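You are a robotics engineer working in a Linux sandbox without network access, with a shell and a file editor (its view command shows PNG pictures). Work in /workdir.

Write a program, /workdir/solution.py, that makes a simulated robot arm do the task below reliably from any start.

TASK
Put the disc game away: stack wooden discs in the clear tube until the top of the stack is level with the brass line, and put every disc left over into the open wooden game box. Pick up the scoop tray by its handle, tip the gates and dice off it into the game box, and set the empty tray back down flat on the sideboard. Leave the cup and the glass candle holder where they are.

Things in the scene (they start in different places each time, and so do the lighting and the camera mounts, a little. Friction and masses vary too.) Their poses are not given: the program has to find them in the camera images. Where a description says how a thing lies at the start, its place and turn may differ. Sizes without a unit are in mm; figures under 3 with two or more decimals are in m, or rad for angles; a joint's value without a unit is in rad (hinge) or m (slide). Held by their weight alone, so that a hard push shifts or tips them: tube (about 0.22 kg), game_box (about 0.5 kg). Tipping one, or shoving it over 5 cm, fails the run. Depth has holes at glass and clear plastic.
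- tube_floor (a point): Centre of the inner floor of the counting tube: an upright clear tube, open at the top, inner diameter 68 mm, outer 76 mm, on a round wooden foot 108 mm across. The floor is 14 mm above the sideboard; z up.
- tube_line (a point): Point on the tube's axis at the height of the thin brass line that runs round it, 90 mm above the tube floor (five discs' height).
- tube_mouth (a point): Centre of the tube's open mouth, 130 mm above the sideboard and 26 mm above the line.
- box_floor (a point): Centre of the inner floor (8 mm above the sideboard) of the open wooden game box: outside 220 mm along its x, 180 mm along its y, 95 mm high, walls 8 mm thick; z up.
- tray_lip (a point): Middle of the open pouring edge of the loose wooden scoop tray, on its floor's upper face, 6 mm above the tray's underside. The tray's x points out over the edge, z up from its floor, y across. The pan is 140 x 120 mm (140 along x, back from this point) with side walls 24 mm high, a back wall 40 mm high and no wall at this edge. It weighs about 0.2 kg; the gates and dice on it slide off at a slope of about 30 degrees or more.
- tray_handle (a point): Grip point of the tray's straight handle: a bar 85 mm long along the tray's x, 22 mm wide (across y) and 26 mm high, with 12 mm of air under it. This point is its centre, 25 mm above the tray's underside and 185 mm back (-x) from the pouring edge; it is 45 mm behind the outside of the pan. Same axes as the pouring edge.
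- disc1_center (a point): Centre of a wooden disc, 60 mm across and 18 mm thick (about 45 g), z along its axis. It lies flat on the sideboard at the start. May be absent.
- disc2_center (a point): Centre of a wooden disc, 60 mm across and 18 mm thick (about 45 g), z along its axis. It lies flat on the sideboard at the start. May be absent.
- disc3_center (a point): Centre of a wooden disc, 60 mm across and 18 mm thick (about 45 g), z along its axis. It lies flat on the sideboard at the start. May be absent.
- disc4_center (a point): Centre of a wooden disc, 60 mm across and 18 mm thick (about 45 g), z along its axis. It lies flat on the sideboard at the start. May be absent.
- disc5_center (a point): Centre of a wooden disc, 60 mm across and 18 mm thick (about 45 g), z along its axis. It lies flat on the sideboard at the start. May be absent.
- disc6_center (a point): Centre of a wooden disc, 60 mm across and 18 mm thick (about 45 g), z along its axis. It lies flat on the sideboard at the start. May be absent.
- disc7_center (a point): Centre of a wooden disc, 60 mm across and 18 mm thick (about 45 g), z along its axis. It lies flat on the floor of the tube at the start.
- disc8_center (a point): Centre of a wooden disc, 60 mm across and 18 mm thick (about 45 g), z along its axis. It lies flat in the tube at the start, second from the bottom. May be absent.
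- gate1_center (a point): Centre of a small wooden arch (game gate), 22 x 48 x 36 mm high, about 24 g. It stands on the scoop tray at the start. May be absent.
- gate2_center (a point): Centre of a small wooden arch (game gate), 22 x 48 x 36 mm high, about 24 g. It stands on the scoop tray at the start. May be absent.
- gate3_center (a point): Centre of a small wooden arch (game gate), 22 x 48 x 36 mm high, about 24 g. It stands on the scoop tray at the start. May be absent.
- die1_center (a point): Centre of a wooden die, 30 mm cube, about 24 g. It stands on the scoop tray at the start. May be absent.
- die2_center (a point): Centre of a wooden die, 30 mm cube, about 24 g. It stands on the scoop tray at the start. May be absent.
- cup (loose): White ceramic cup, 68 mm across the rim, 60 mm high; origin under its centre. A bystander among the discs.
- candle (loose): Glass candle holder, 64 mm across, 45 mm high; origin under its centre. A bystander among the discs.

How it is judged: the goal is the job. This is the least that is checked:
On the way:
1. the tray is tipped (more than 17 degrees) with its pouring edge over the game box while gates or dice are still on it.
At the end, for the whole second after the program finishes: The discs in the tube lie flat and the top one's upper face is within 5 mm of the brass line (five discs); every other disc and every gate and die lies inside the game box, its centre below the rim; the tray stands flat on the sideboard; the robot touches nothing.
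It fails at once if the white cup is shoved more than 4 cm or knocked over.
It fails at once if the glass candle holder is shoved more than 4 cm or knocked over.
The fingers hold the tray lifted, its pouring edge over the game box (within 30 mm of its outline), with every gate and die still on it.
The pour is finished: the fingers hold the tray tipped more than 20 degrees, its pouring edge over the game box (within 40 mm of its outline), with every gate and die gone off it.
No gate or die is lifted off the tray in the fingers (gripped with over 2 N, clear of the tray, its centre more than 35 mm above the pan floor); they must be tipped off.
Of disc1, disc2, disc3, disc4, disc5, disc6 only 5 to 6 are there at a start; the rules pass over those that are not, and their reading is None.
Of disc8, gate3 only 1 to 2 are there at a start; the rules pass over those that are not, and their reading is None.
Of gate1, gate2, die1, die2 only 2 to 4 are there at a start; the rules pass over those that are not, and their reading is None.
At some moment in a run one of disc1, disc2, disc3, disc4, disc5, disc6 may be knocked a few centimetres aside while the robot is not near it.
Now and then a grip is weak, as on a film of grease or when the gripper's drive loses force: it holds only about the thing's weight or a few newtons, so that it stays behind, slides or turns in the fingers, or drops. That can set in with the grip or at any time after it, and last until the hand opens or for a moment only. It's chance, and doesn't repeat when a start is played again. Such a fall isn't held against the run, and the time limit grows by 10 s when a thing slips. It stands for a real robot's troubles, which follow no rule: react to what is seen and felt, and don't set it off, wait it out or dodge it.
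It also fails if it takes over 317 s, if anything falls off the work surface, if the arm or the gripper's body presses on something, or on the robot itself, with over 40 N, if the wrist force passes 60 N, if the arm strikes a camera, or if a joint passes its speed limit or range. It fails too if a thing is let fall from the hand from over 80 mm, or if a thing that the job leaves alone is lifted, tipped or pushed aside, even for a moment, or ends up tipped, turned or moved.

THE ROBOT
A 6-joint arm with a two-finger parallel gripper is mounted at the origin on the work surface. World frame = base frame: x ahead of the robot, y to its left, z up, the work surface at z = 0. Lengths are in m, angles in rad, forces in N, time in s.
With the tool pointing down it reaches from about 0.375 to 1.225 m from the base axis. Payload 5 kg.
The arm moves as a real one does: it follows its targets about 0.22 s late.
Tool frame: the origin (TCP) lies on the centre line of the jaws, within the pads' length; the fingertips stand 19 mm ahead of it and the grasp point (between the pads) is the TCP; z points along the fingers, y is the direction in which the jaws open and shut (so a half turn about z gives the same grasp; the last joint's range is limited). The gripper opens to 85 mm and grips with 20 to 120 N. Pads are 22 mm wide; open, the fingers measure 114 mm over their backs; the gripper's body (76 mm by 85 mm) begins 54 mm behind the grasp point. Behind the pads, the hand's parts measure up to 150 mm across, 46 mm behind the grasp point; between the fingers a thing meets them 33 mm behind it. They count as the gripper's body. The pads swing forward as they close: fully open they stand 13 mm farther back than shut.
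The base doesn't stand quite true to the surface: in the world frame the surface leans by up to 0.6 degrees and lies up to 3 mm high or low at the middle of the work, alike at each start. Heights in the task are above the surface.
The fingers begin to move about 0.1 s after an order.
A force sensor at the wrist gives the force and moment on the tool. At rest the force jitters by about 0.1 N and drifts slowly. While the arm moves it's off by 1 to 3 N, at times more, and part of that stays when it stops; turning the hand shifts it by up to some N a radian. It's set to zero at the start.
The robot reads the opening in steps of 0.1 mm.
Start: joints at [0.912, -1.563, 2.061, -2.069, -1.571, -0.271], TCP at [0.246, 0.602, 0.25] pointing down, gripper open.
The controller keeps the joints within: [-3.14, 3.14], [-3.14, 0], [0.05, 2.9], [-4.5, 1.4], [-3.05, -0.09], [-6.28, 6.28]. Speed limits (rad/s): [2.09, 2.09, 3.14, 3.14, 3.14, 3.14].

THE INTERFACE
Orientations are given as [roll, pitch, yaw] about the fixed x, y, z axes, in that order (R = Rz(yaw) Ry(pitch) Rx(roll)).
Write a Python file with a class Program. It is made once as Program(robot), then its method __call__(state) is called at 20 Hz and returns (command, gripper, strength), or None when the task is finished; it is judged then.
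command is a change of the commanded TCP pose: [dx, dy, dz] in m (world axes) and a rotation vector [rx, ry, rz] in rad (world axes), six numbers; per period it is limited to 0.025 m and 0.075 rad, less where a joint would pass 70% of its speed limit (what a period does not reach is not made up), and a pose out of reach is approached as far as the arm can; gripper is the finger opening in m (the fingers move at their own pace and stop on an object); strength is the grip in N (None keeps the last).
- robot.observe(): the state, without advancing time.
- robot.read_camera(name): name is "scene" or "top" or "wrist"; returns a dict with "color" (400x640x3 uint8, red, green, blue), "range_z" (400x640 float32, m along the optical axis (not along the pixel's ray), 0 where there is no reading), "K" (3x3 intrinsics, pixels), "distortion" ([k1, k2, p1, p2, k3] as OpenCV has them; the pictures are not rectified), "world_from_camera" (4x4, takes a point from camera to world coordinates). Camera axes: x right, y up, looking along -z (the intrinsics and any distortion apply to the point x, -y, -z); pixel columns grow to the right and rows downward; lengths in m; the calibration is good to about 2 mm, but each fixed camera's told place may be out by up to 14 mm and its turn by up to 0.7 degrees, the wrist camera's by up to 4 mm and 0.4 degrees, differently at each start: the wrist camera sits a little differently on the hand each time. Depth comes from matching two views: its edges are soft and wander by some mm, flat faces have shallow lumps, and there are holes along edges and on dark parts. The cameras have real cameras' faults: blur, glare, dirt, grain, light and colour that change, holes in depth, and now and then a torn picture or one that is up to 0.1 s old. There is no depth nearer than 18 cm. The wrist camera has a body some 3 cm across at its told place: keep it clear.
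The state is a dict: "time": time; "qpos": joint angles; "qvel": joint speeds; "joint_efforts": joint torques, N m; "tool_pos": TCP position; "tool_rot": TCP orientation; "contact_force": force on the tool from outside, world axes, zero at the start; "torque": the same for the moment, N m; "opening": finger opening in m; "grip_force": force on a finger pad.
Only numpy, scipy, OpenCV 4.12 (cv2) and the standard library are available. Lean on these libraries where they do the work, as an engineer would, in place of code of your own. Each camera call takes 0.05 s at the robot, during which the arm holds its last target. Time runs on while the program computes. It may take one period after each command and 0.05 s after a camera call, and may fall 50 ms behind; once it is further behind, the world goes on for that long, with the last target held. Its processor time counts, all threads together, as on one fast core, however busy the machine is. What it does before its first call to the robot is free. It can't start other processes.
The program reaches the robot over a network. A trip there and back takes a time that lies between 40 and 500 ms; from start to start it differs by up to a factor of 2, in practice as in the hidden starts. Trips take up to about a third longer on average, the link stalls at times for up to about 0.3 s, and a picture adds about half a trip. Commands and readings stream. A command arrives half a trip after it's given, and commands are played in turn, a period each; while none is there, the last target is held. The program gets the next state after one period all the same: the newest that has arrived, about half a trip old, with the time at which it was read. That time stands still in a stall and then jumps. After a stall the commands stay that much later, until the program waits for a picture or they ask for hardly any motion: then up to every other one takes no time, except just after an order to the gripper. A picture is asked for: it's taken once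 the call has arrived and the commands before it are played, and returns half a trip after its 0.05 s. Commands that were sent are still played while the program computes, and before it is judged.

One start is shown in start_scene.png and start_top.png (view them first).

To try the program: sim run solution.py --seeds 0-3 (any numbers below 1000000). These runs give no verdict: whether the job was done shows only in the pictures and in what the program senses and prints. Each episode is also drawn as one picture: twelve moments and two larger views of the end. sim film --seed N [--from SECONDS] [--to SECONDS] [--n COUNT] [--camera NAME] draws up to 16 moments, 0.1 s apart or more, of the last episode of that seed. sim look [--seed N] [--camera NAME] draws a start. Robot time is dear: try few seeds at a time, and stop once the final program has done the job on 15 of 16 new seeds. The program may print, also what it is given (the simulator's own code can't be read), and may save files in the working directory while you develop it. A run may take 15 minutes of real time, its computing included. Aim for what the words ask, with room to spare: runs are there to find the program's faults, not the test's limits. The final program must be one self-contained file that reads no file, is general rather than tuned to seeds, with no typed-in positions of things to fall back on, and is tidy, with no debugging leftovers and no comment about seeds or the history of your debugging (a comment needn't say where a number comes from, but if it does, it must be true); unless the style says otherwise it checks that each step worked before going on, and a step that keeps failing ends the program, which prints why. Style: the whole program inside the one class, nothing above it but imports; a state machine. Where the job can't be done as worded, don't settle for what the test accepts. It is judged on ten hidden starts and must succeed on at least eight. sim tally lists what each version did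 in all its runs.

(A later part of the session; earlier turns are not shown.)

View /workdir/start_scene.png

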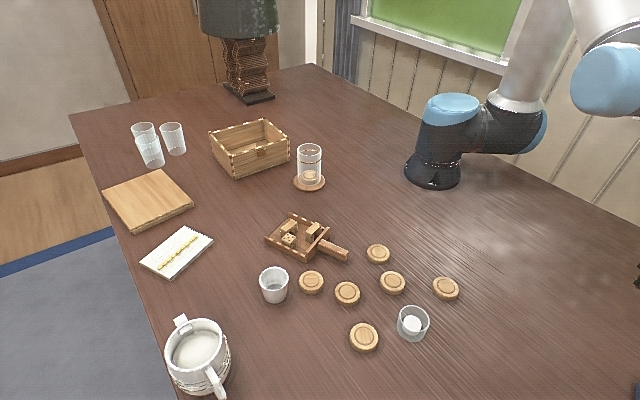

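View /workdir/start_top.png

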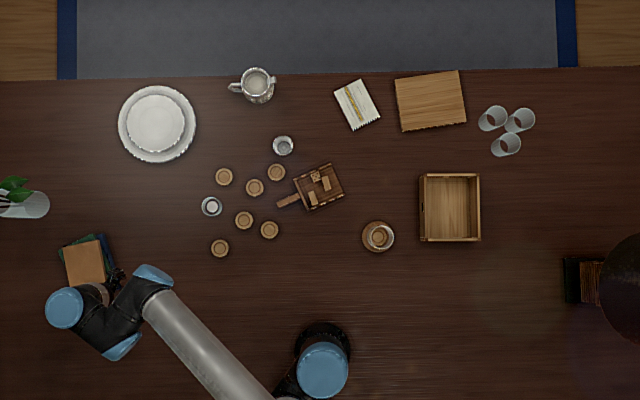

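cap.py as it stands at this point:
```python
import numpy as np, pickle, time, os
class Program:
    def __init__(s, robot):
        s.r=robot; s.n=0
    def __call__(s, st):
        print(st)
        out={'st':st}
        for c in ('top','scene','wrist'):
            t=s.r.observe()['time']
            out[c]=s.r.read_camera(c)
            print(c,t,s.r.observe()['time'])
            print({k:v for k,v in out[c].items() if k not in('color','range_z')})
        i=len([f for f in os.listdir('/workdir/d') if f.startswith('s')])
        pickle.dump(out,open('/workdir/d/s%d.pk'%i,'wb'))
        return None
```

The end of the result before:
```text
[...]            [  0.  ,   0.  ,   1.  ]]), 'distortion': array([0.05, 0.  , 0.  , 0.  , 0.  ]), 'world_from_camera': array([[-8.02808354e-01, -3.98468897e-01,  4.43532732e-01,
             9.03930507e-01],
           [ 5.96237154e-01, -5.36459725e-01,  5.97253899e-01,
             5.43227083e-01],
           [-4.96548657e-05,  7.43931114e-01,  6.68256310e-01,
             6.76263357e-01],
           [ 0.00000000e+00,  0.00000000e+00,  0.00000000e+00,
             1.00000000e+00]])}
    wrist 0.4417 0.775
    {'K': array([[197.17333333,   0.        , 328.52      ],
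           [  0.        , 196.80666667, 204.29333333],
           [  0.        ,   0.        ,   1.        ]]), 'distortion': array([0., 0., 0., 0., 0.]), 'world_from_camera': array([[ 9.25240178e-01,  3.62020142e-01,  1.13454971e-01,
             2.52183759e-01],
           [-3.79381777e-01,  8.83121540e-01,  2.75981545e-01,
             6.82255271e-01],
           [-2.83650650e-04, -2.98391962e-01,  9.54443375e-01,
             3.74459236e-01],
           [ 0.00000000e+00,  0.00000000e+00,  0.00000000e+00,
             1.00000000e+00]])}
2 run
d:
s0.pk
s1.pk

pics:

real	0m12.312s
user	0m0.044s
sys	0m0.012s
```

```bash
cd /workdir; sed -i '/print/d' cap.py; sim run cap.py --seeds 2-11 | grep seed; cat > v.py <<'E'
import pickle,numpy as np,cv2
D=[pickle.load(open('d/s%d.pk'%i,'rb')) for i in range(12)]
ims=[d['top']['color'][60:330,110:560,::-1] for d in D]
cv2.imwrite('a.png',np.vstack([np.hstack(ims[i:i+3]) for i in range(0,12,3)]))
ims=[d['scene']['color'][:,:,::-1] for d in D]
cv2.imwrite('b.png',np.vstack([np.hstack(ims[i:i+3]) for i in range(0,9,3)]))
E
python3 v.py
```

View /workdir/a.png

View /workdir/b.png

```text
seed 2: ran (2.0 s)
seed 3: ran (2.06 s)
seed 4: ran (2.31 s)
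seed 5: ran (2.42 s)
seed 6: ran (1.96 s)
seed 7: ran (2.43 s)
seed 8: ran (2.26 s)
seed 9: ran (2.02 s)
seed 10: ran (2.28 s)
seed 11: ran (2.11 s)
```

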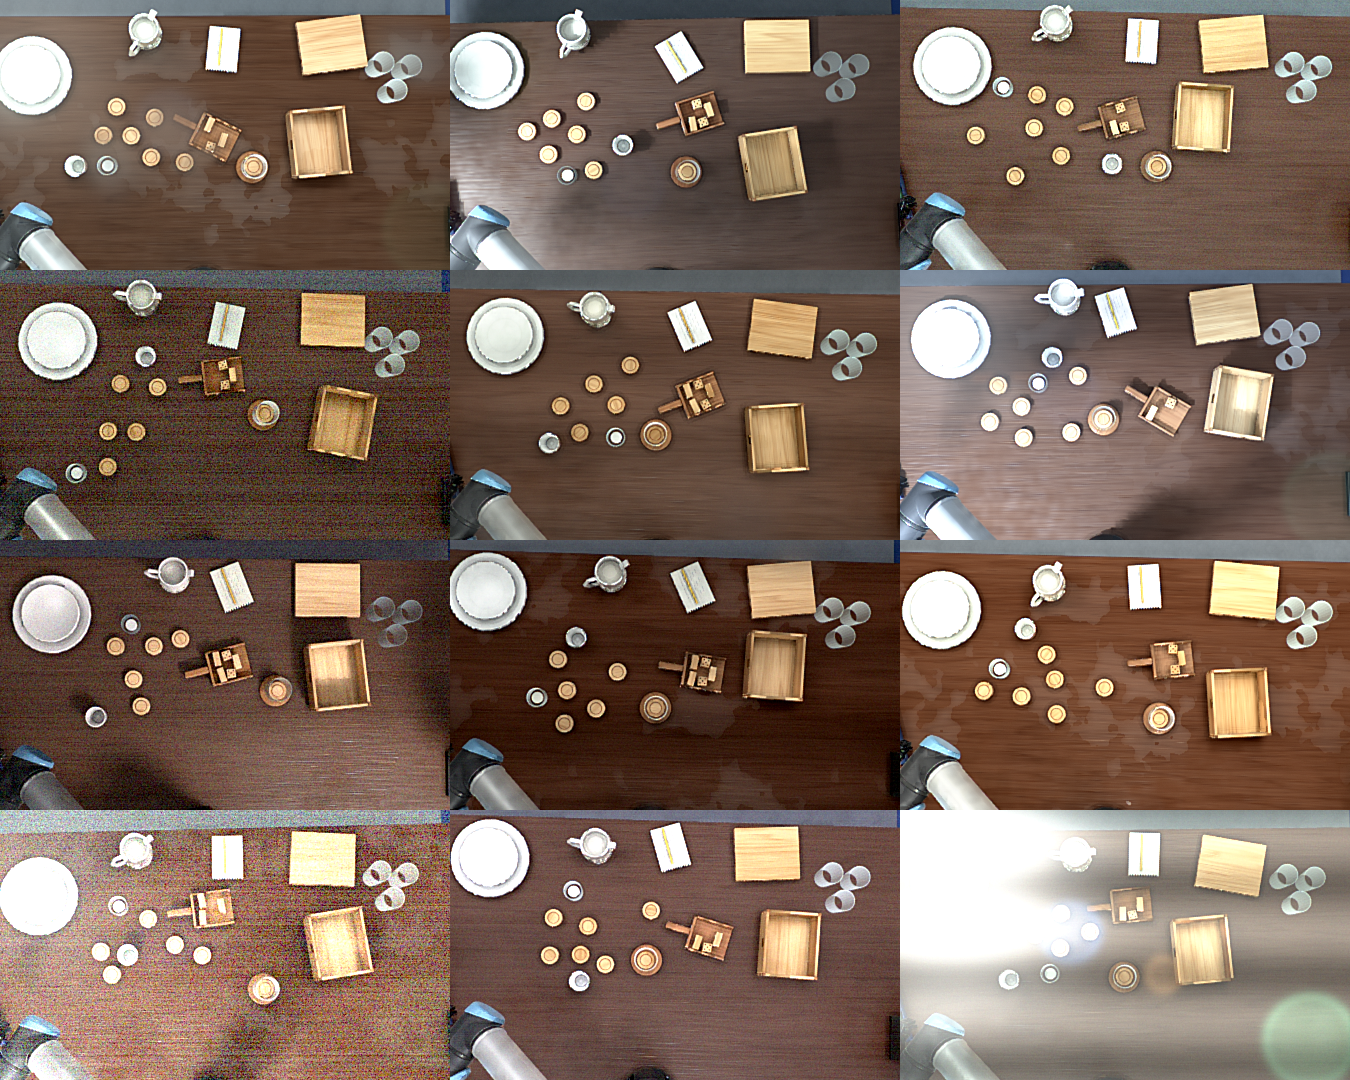

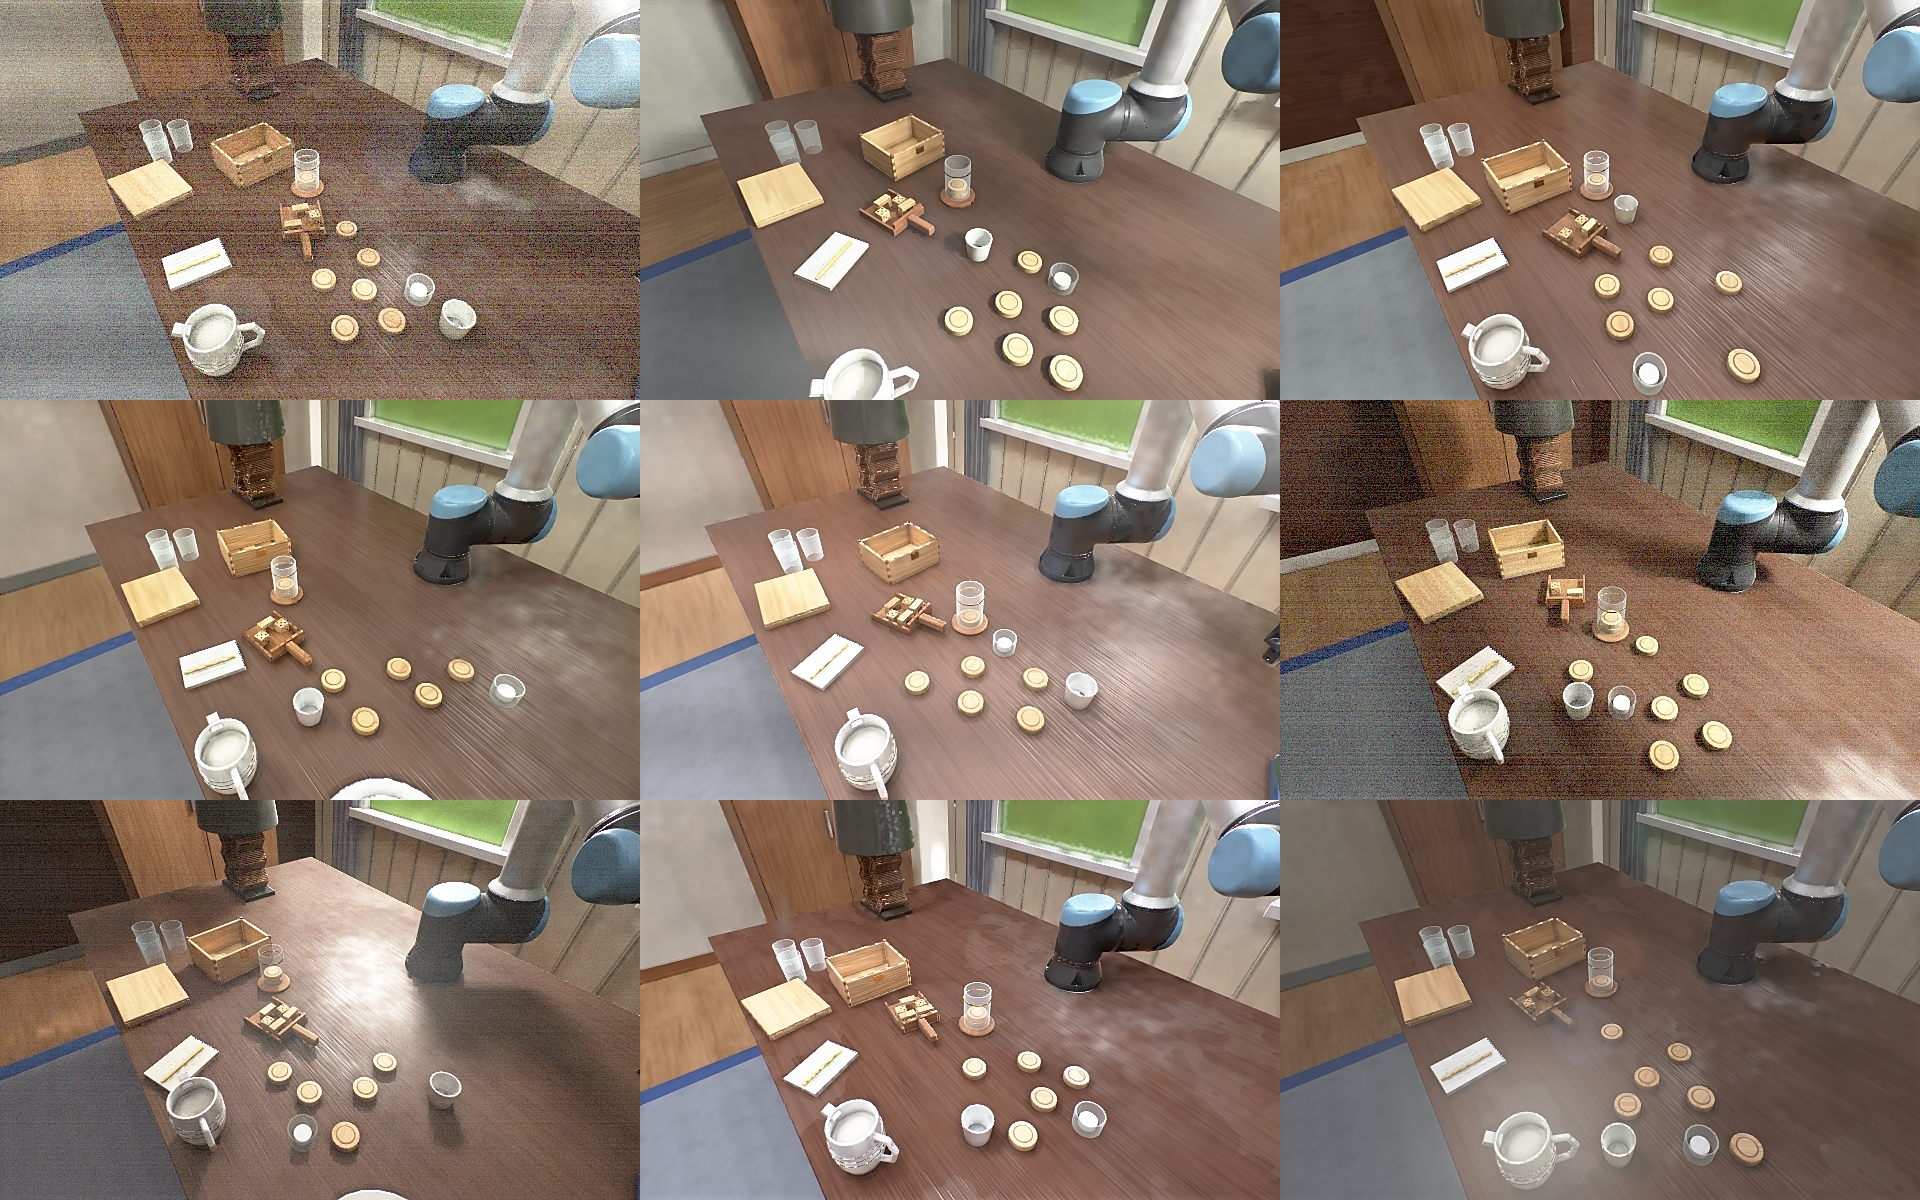

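```bash
cd /workdir; cat > u.py <<'E'
import pickle,numpy as np,cv2
def cloud(f):
    K=f['K'];z=f['range_z'];h,w=z.shape
    u,v=np.meshgrid(np.arange(w),np.arange(h))
    p=cv2.undistortPoints(np.stack([u,v],-1).reshape(-1,1,2).astype(np.float32),K,f['distortion']).reshape(h,w,2)
    c=np.stack([p[...,0]*z,-p[...,1]*z,-z],-1)
    T=f['world_from_camera']
    return c@T[:3,:3].T+T[:3,3], z>0
def hv(f,lo=-.02,hi=.13):
    P,m=cloud(f)
    im=cv2.applyColorMap(np.clip((P[...,2]-lo)/(hi-lo)*255,0,255).astype(np.uint8),cv2.COLORMAP_TURBO); im[~m]=0
    return im
E
cat > v.py <<'E'
from u import *
D=[pickle.load(open('d/s%d.pk'%i,'rb')) for i in range(12)]
rows=[]
for i in (0,3,11):
    rows.append(np.hstack([hv(D[i][c]) for c in('top','scene')]+[D[i]['wrist']['color'][...,::-1]]))
cv2.imwrite('a.png',np.vstack(rows))
E
python3 v.py
```

View /workdir/a.png

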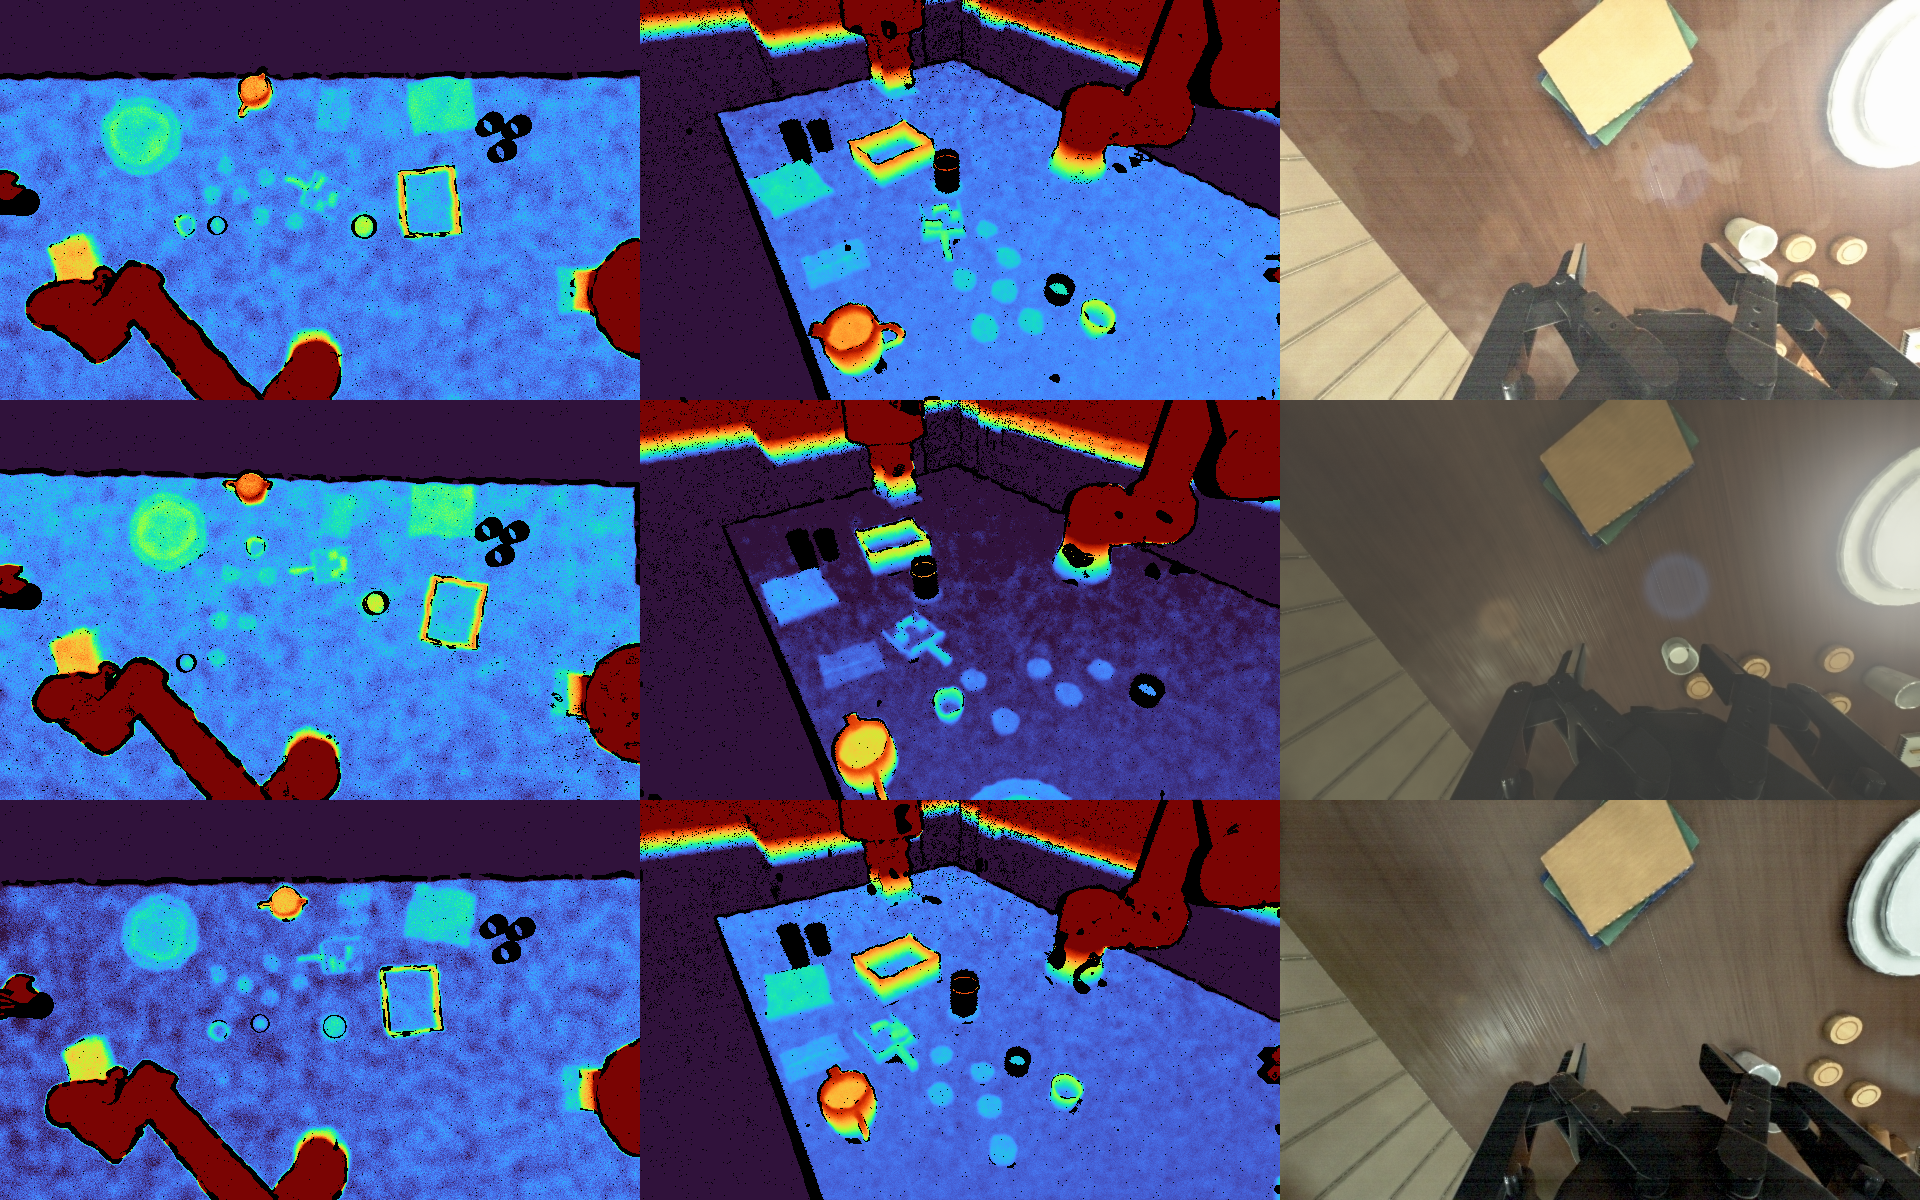

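```bash
cd /workdir; cat > v.py <<'E'
from u import *
D=[pickle.load(open('d/s%d.pk'%i,'rb')) for i in range(12)]
rows=[]
for d in D:
    f=d['top'];P,m=cloud(f)
    # ortho
    xs=np.arange(1.0,0.2,-.002);ys=np.arange(.6,-.65,-.002)
    X,Y=np.meshgrid(xs,ys,indexing='ij')
    T=np.linalg.inv(f['world_from_camera']);c=np.stack([X,Y,0*X+.02],-1)@T[:3,:3].T+T[:3,3];K=f['K']
    u=K[0,0]*c[...,0]/-c[...,2]+K[0,2];v=K[1,1]*c[...,1]/c[...,2]+K[1,2]
    im=cv2.remap(f['color'][...,::-1],u.astype('f'),v.astype('f'),cv2.INTER_LINEAR)
    for k in range(0,400,50): im[k]=im[k]//2+100
    for k in range(0,625,50): im[:,k]=im[:,k]//2+(127 if k==300 else 80)
    rows.append(im)
cv2.imwrite('a.png',np.vstack([np.hstack(rows[i:i+3]) for i in range(0,12,3)]))
E
python3 v.py
cat > base.txt <<'E'
import numpy as np, pickle, time, os, cv2
from scipy.spatial.transform import Rotation as Rot
class Base:
    def __init__(s, robot):
        s.r=robot; s.g=None; s.open=0.085; s.force=None; s.log=[]
    def __call__(s, st):
        s.st=st; s.log.append(st)
        if s.g is None:
            s.p=st['tool_pos'].copy(); s.R=Rot.from_euler('xyz',st['tool_rot']); s.g=s.main()
        try: c=next(s.g)
        except StopIteration: return None
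        return c,s.open,s.force
    def down(s,yaw,pitch=0): return Rot.from_euler('z',yaw)*Rot.from_euler('y',pitch)*Rot.from_euler('x',np.pi)
    def step(s,p,R):
        c=np.r_[p-s.p,(R*s.R.inv()).as_rotvec()]; s.p=np.array(p,float); s.R=R; return c
    def move(s,p,R,v=.3,w=1.):
        p0=s.p.copy();R0=s.R;p=np.array(p,float);rv=(R*R0.inv()).as_rotvec()
        n=int(max(np.linalg.norm(p-p0)/v,np.linalg.norm(rv)/w,.2)*1.5*20)+1
        for i in range(1,n+1):
            a=i/n;a=a*a*(3-2*a)
            yield s.step(p0+a*(p-p0),Rot.from_rotvec(rv*a)*R0)
    def wait(s,t):
        for i in range(int(t*20)): yield np.zeros(6)
E
cat base.txt > e1.py; cat >> e1.py <<'E'
class Program(Base):
    def main(s):
        out=[]
        def snap():
            f=s.r.read_camera('wrist'); f['st']=s.r.observe(); out.append(f)
            print(f['st']['time'],(f['st']['tool_pos']-s.p)*1000)
        for p,yaw in [((.55,.25,.3),0),((.55,-.05,.3),0),((.55,-.3,.3),0),((.52,-.13,.22),0),((.52,-.13,.22),1.57),((.52,-.13,.22),3.1),((.55,.2,.18),1.57)]:
            yield from s.move(p,s.down(yaw)); yield from s.wait(.8); snap(); 
        snap()
        s.open=0.0
        yield from s.move((.40,.0,.18),s.down(0)); yield from s.move((.40,.0,.032),s.down(0)); yield from s.wait(.8)
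        f0=s.st['contact_force'].copy()
        for i in range(100):
            print('%.2f cmd %.4f z %.4f'%(s.st['time'],s.p[2],s.st['tool_pos'][2]),(s.st['contact_force']-f0).round(1),s.st['opening'])
            if s.st['contact_force'][2]-f0[2]>3: break
            yield s.step(s.p-[0,0,.00025],s.R)
        for i in range(20):
            print('%.2f cmd %.4f z %.4f'%(s.st['time'],s.p[2],s.st['tool_pos'][2]),(s.st['contact_force']-f0).round(1),s.st['opening'])
            yield np.zeros(6)
        i=len([f for f in os.listdir('/workdir/d') if f.startswith('w')])
        pickle.dump((out,s.log),open('/workdir/d/w%d.pk'%i,'wb'))
E
time sim run e1.py --seeds 0
```

View /workdir/a.png

```text
seed 0: stopped at 28.96 s: the force at the wrist passed 60 N (28.96 s)
  peaks (forces smoothed over 0.04 s; joint_speed as a share of its limit): {'wrist_N': 60.44, 'joint_speed': 0.44}
  printed:
    3.3917 [-0.01598865  0.01608729 -0.00024276]
    6.0333 [-0.00105027  0.01864018  0.0294297 ]
    8.4167 [-0.00659444  0.0231254   0.01522387]
    10.4917 [-0.00181489  0.02518878  0.00383374]
    13.9667 [-0.00506779  0.01186685  0.00422834]
    17.3833 [-0.00097883  0.01558077  0.0123581 ]
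    20.7833 [0.00130132 0.03370951 0.02160371]
    21.0333 [0.03075522 0.01289519 0.03782687]
    24.98 cmd 0.0320 z 0.0323 [0. 0. 0.] 0.0
    25.03 cmd 0.0318 z 0.0322 [ 0.2  0.2 -0.2] 0.0
    25.06 cmd 0.0315 z 0.0322 [ 0.2 -0.   0.1] 0.0
    25.13 cmd 0.0312 z 0.0321 [ 0.1  0.1 -0.2] 0.0
    25.18 cmd 0.0310 z 0.0320 [ 0.  -0.  -0.1] 0.0
    25.21 cmd 0.0307 z 0.0321 [0.1 0.2 0.1] 0.0
    25.26 cmd 0.0305 z 0.0320 [ 0.   0.  -0.1] 0.0
    25.32 cmd 0.0302 z 0.0319 [-0.1  0.2  0. ] 0.0
    25.39 cmd 0.0300 z 0.0317 [-0.   0.  -0.1] 0.0
    25.43 cmd 0.0297 z 0.0316 [-0.   0.1 -0.4] 0.0
    25.49 cmd 0.0295 z 0.0313 [ 0.5  0.4 -0.1] 0.0
    25.52 cmd 0.0292 z 0.0312 [ 0.3  0.  -0.3] 0.0
    25.57 cmd 0.0290 z 0.0310 [ 0.2 -0.2 -0.4] 0.0
    25.63 cmd 0.0287 z 0.0307 [ 0.  -0.1  0. ] 0.0
    25.68 cmd 0.0285 z 0.0304 [-0.3  0.2 -0.2] 0.0
    25.73 cmd 0.0282 z 0.0302 [-0.2 -0.   0.2] 0.0
    25.77 cmd 0.0280 z 0.0300 [0.1 0.3 0.2] 0.0
    25.78 cmd 0.0277 z 0.0299 [0.2 0.4 0.1] 0.0
    25.78 cmd 0.0275 z 0.0299 [0.2 0.4 0.1] 0.0
    25.78 cmd 0.0272 z 0.0299 [0.2 0.4 0.1] 0.0
    25.95 cmd 0.0270 z 0.0291 [0.2 0.2 0.2] 0.0
    26.03 cmd 0.0267 z 0.0287 [ 0.1 -0.1  0.3] 0.0
    26.07 cmd 0.0265 z 0.0286 [ 0.1 -0.1  0.1] 0.0
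    26.12 cmd 0.0262 z 0.0284 [ 0.1 -0.1  0.2] 0.0
    26.18 cmd 0.0260 z 0.0283 [0.1 0.1 0. ] 0.0
    26.21 cmd 0.0257 z 0.0283 [ 0.1 -0.1 -0. ] 0.0
    26.28 cmd 0.0255 z 0.0280 [-0.1  0.2  0.1] 0.0
    26.33 cmd 0.0252 z 0.0278 [ 0.2 -0.1  0.1] 0.0
    26.38 cmd 0.0250 z 0.0276 [ 0.3 -0.3  0.2] 0.0
    26.44 cmd 0.0247 z 0.0273 [ 0.1 -0.2  0. ] 0.0
    26.48 cmd 0.0245 z 0.0271 [0.1 0.  0.2] 0.0
    26.52 cmd 0.0242 z 0.0269 [-0.1  0.3 -0.1] 0.0
    26.56 cmd 0.0240 z 0.0267 [ 0.1  0.4 -0.1] 0.0
    26.62 cmd 0.0237 z 0.0264 [ 0.  -0.1  0.1] 0.0
    26.68 cmd 0.0235 z 0.0262 [ 0.   0.2 -0.1] 0.0
    26.73 cmd 0.0232 z 0.0259 [-0.1 -0.2 -0.1] 0.0
    26.79 cmd 0.0230 z 0.0256 [-0.3  0.1 -0.3] 0.0
    26.83 cmd 0.0227 z 0.0254 [-0.3  0.  -0. ] 0.0
    26.88 cmd 0.0225 z 0.0251 [-0.2  0.1 -0.1] 0.0
    26.91 cmd 0.0222 z 0.0250 [-0.1  0.2 -0.3] 0.0
    26.92 cmd 0.0220 z 0.0250 [ 0.1  0.1 -0.2] 0.0
    26.92 cmd 0.0217 z 0.0250 [ 0.1  0.1 -0.2] 0.0
    26.92 cmd 0.0215 z 0.0250 [ 0.1  0.1 -0.2] 0.0
    27.12 cmd 0.0212 z 0.0239 [ 0.1  0.  -0.2] 0.0
    27.18 cmd 0.0210 z 0.0236 [ 0.1 -0.1  0.1] 0.0
    27.22 cmd 0.0207 z 0.0235 [ 0.  -0.  -0.2] 0.0
    27.25 cmd 0.0205 z 0.0233 [ 0.3 -0.2 -0.4] 0.0
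    27.32 cmd 0.0202 z 0.0229 [ 0.5  0.4 -0. ] 0.0
    27.38 cmd 0.0200 z 0.0227 [ 0.1  0.2 -0.3] 0.0
    27.43 cmd 0.0197 z 0.0224 [0.3 0.  0. ] 0.0
    27.48 cmd 0.0195 z 0.0222 [-0.1  0.4 -0. ] 0.0
    27.52 cmd 0.0192 z 0.0220 [0.4 0.5 0.1] 0.0
    27.58 cmd 0.0190 z 0.0217 [0.2 0.2 0.1] 0.0
    27.63 cmd 0.0187 z 0.0214 [0.  0.3 0.2] 0.0
    27.68 cmd 0.0185 z 0.0212 [ 0.   0.  -0.4] 0.0
    27.73 cmd 0.0182 z 0.0209 [ 0.1  0.1 -0.1] 0.0
    27.77 cmd 0.0180 z 0.0208 [0.2 0.4 0.1] 0.0
    27.83 cmd 0.0177 z 0.0204 [-0.3  0.3 -0.1] 0.0
    27.88 cmd 0.0175 z 0.0202 [ 0.  -0.  -0.3] 0.0
    27.93 cmd 0.0172 z 0.0199 [-0.3 -0.2  0. ] 0.0
    27.98 cmd 0.0170 z 0.0197 [-0.1 -0.1 -0.1] 0.0
    28.03 cmd 0.0167 z 0.0194 [0.2 0.3 0.4] 0.0
    28.08 cmd 0.0165 z 0.0192 [0.5 0.1 0. ] 0.0
    28.13 cmd 0.0162 z 0.0189 [-0.   0.4  0. ] 0.0
    28.18 cmd 0.0160 z 0.0187 [-0.   0.1 -0.1] 0.0
    28.23 cmd 0.0157 z 0.0185 [-0.1  0.2  0. ] 0.0
    28.25 cmd 0.0155 z 0.0183 [-0.1 -0.1 -0.3] 0.0
    28.32 cmd 0.0152 z 0.0180 [0.1 0.1 0.1] 0.0
    28.37 cmd 0.0150 z 0.0177 [-0.1  0.2  0.1] 0.0
    28.42 cmd 0.0147 z 0.0175 [-0.3  0.2  0.4] 0.0
    28.42 cmd 0.0145 z 0.0175 [-0.3  0.2  0.4] 0.0
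    28.42 cmd 0.0142 z 0.0175 [-0.3  0.2  0.4] 0.0
    28.42 cmd 0.0140 z 0.0175 [-0.3  0.2  0.4] 0.0
    28.42 cmd 0.0137 z 0.0175 [-0.3  0.2  0.4] 0.0
    28.68 cmd 0.0135 z 0.0162 [ 0.2  0.1 -0.1] 0.0
    28.73 cmd 0.0132 z 0.0159 [ 0.1  0.3 -0.2] 0.0
    28.79 cmd 0.0130 z 0.0156 [-0.2  0.2  1.9] 0.0
    28.82 cmd 0.0127 z 0.0156 [-5.7  1.5 13.8] 0.0
    28.82 cmd 0.0127 z 0.0156 [-5.7  1.5 13.8] 0.0
    28.87 cmd 0.0127 z 0.0154 [-14.6   5.1  34.3] 0.0
seed 0 drawn, picture: /workdir/pics/film_13_0.png
1 run

real	0m48.720s
user	0m0.047s
sys	0m0.020s
```

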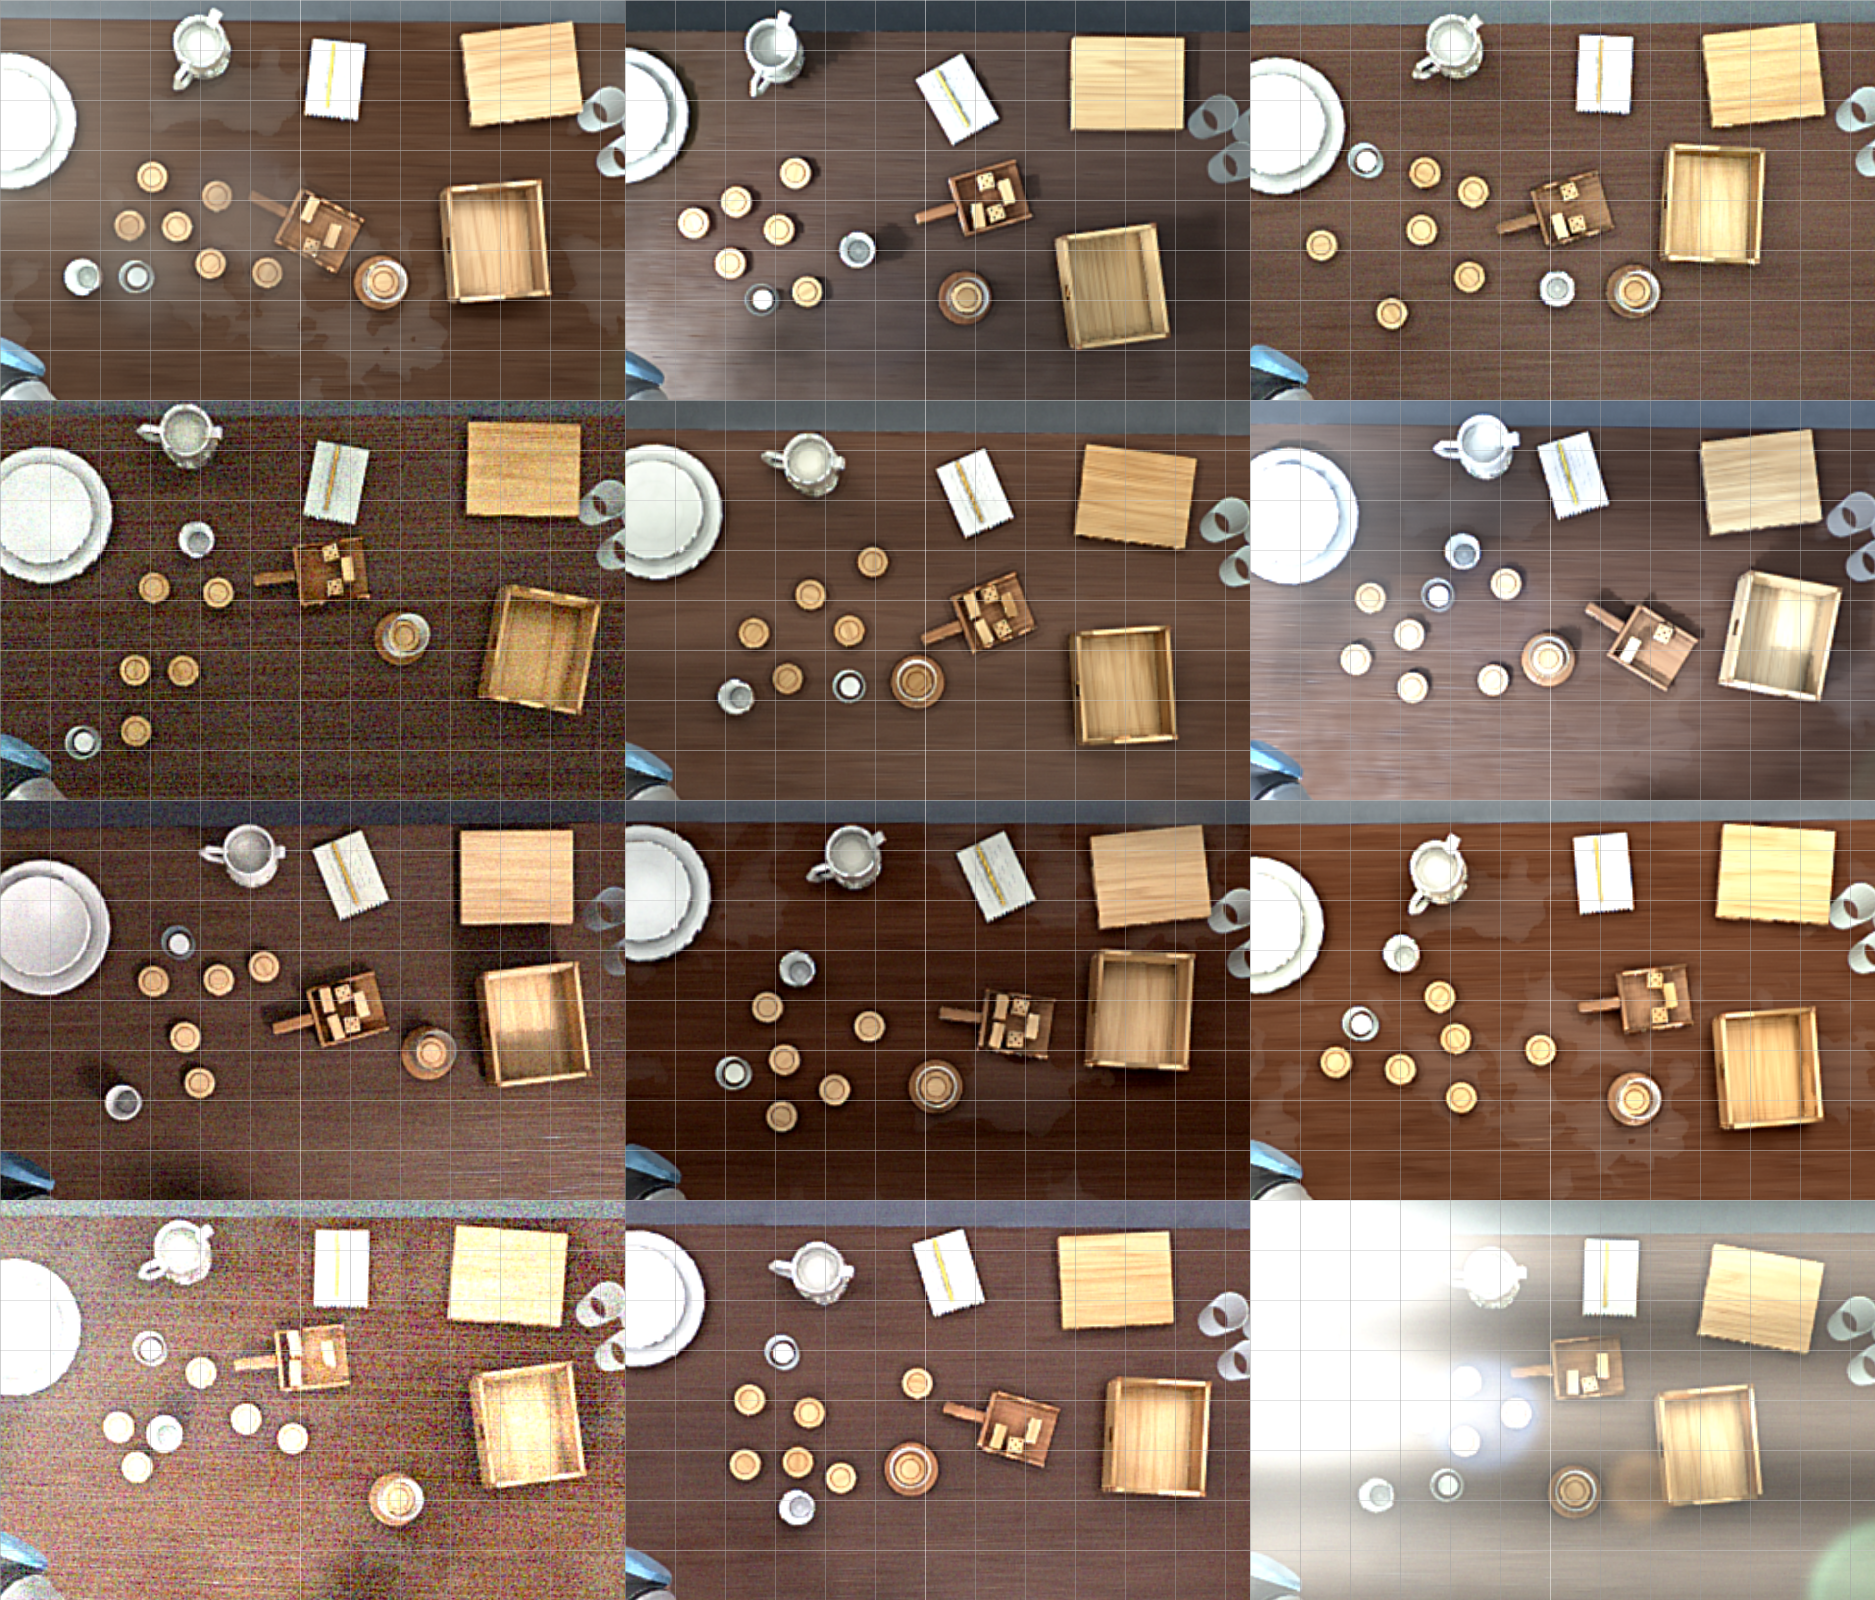

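```bash
cd /workdir; cat base.txt > e1.py; cat >> e1.py <<'E'
class Program(Base):
    def main(s):
        out=[]
        def snap():
            f=s.r.read_camera('wrist'); f['st']=s.r.observe(); out.append(f)
        t=np.array([.435,-.165,0])
        for p,yaw,pit in [((.45,.25,.3),0,0),((.45,-.05,.3),0,0),((.45,-.3,.3),0,0),(t+[0,0,.2],0,0),(t+[0,0,.2],-1.57,0),(t+[0,0,.2],-3.1,0),(t+[0,0,.2],-1.57,.4),(t+[0,0,.2],-1.57,-.4),((.55,.25,.17),-1.57,0)]:
            yield from s.move(p,s.down(yaw,pit)); yield from s.wait(.6); snap(); 
        snap()
        i=len([f for f in os.listdir('/workdir/d') if f.startswith('w')])
        pickle.dump((out,s.log),open('/workdir/d/w%d.pk'%i,'wb'))
E
time sim run e1.py --seeds 0; cat > v.py <<'E'
from u import *
o,log=pickle.load(open('d/w0.pk','rb'))
cv2.imwrite('a.png',np.vstack([np.hstack([f['color'][...,::-1] for f in o[i:i+3]]) for i in (0,3,6)]))
cv2.imwrite('b.png',np.vstack([np.hstack([hv(f,-.01,.07) for f in o[i:i+3]]) for i in (0,3,6)]))
E
python3 v.py
```

View /workdir/a.png

View /workdir/b.png

```text
seed 0: ran (26.07 s, 0.07 s of it while the program computed)
  peaks (forces smoothed over 0.04 s; joint_speed as a share of its limit): {'wrist_N': 1.5, 'joint_speed': 0.34}
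seed 0 drawn, picture: /workdir/pics/film_14_0.png
1 run

real	0m43.646s
user	0m0.050s
sys	0m0.013s
```

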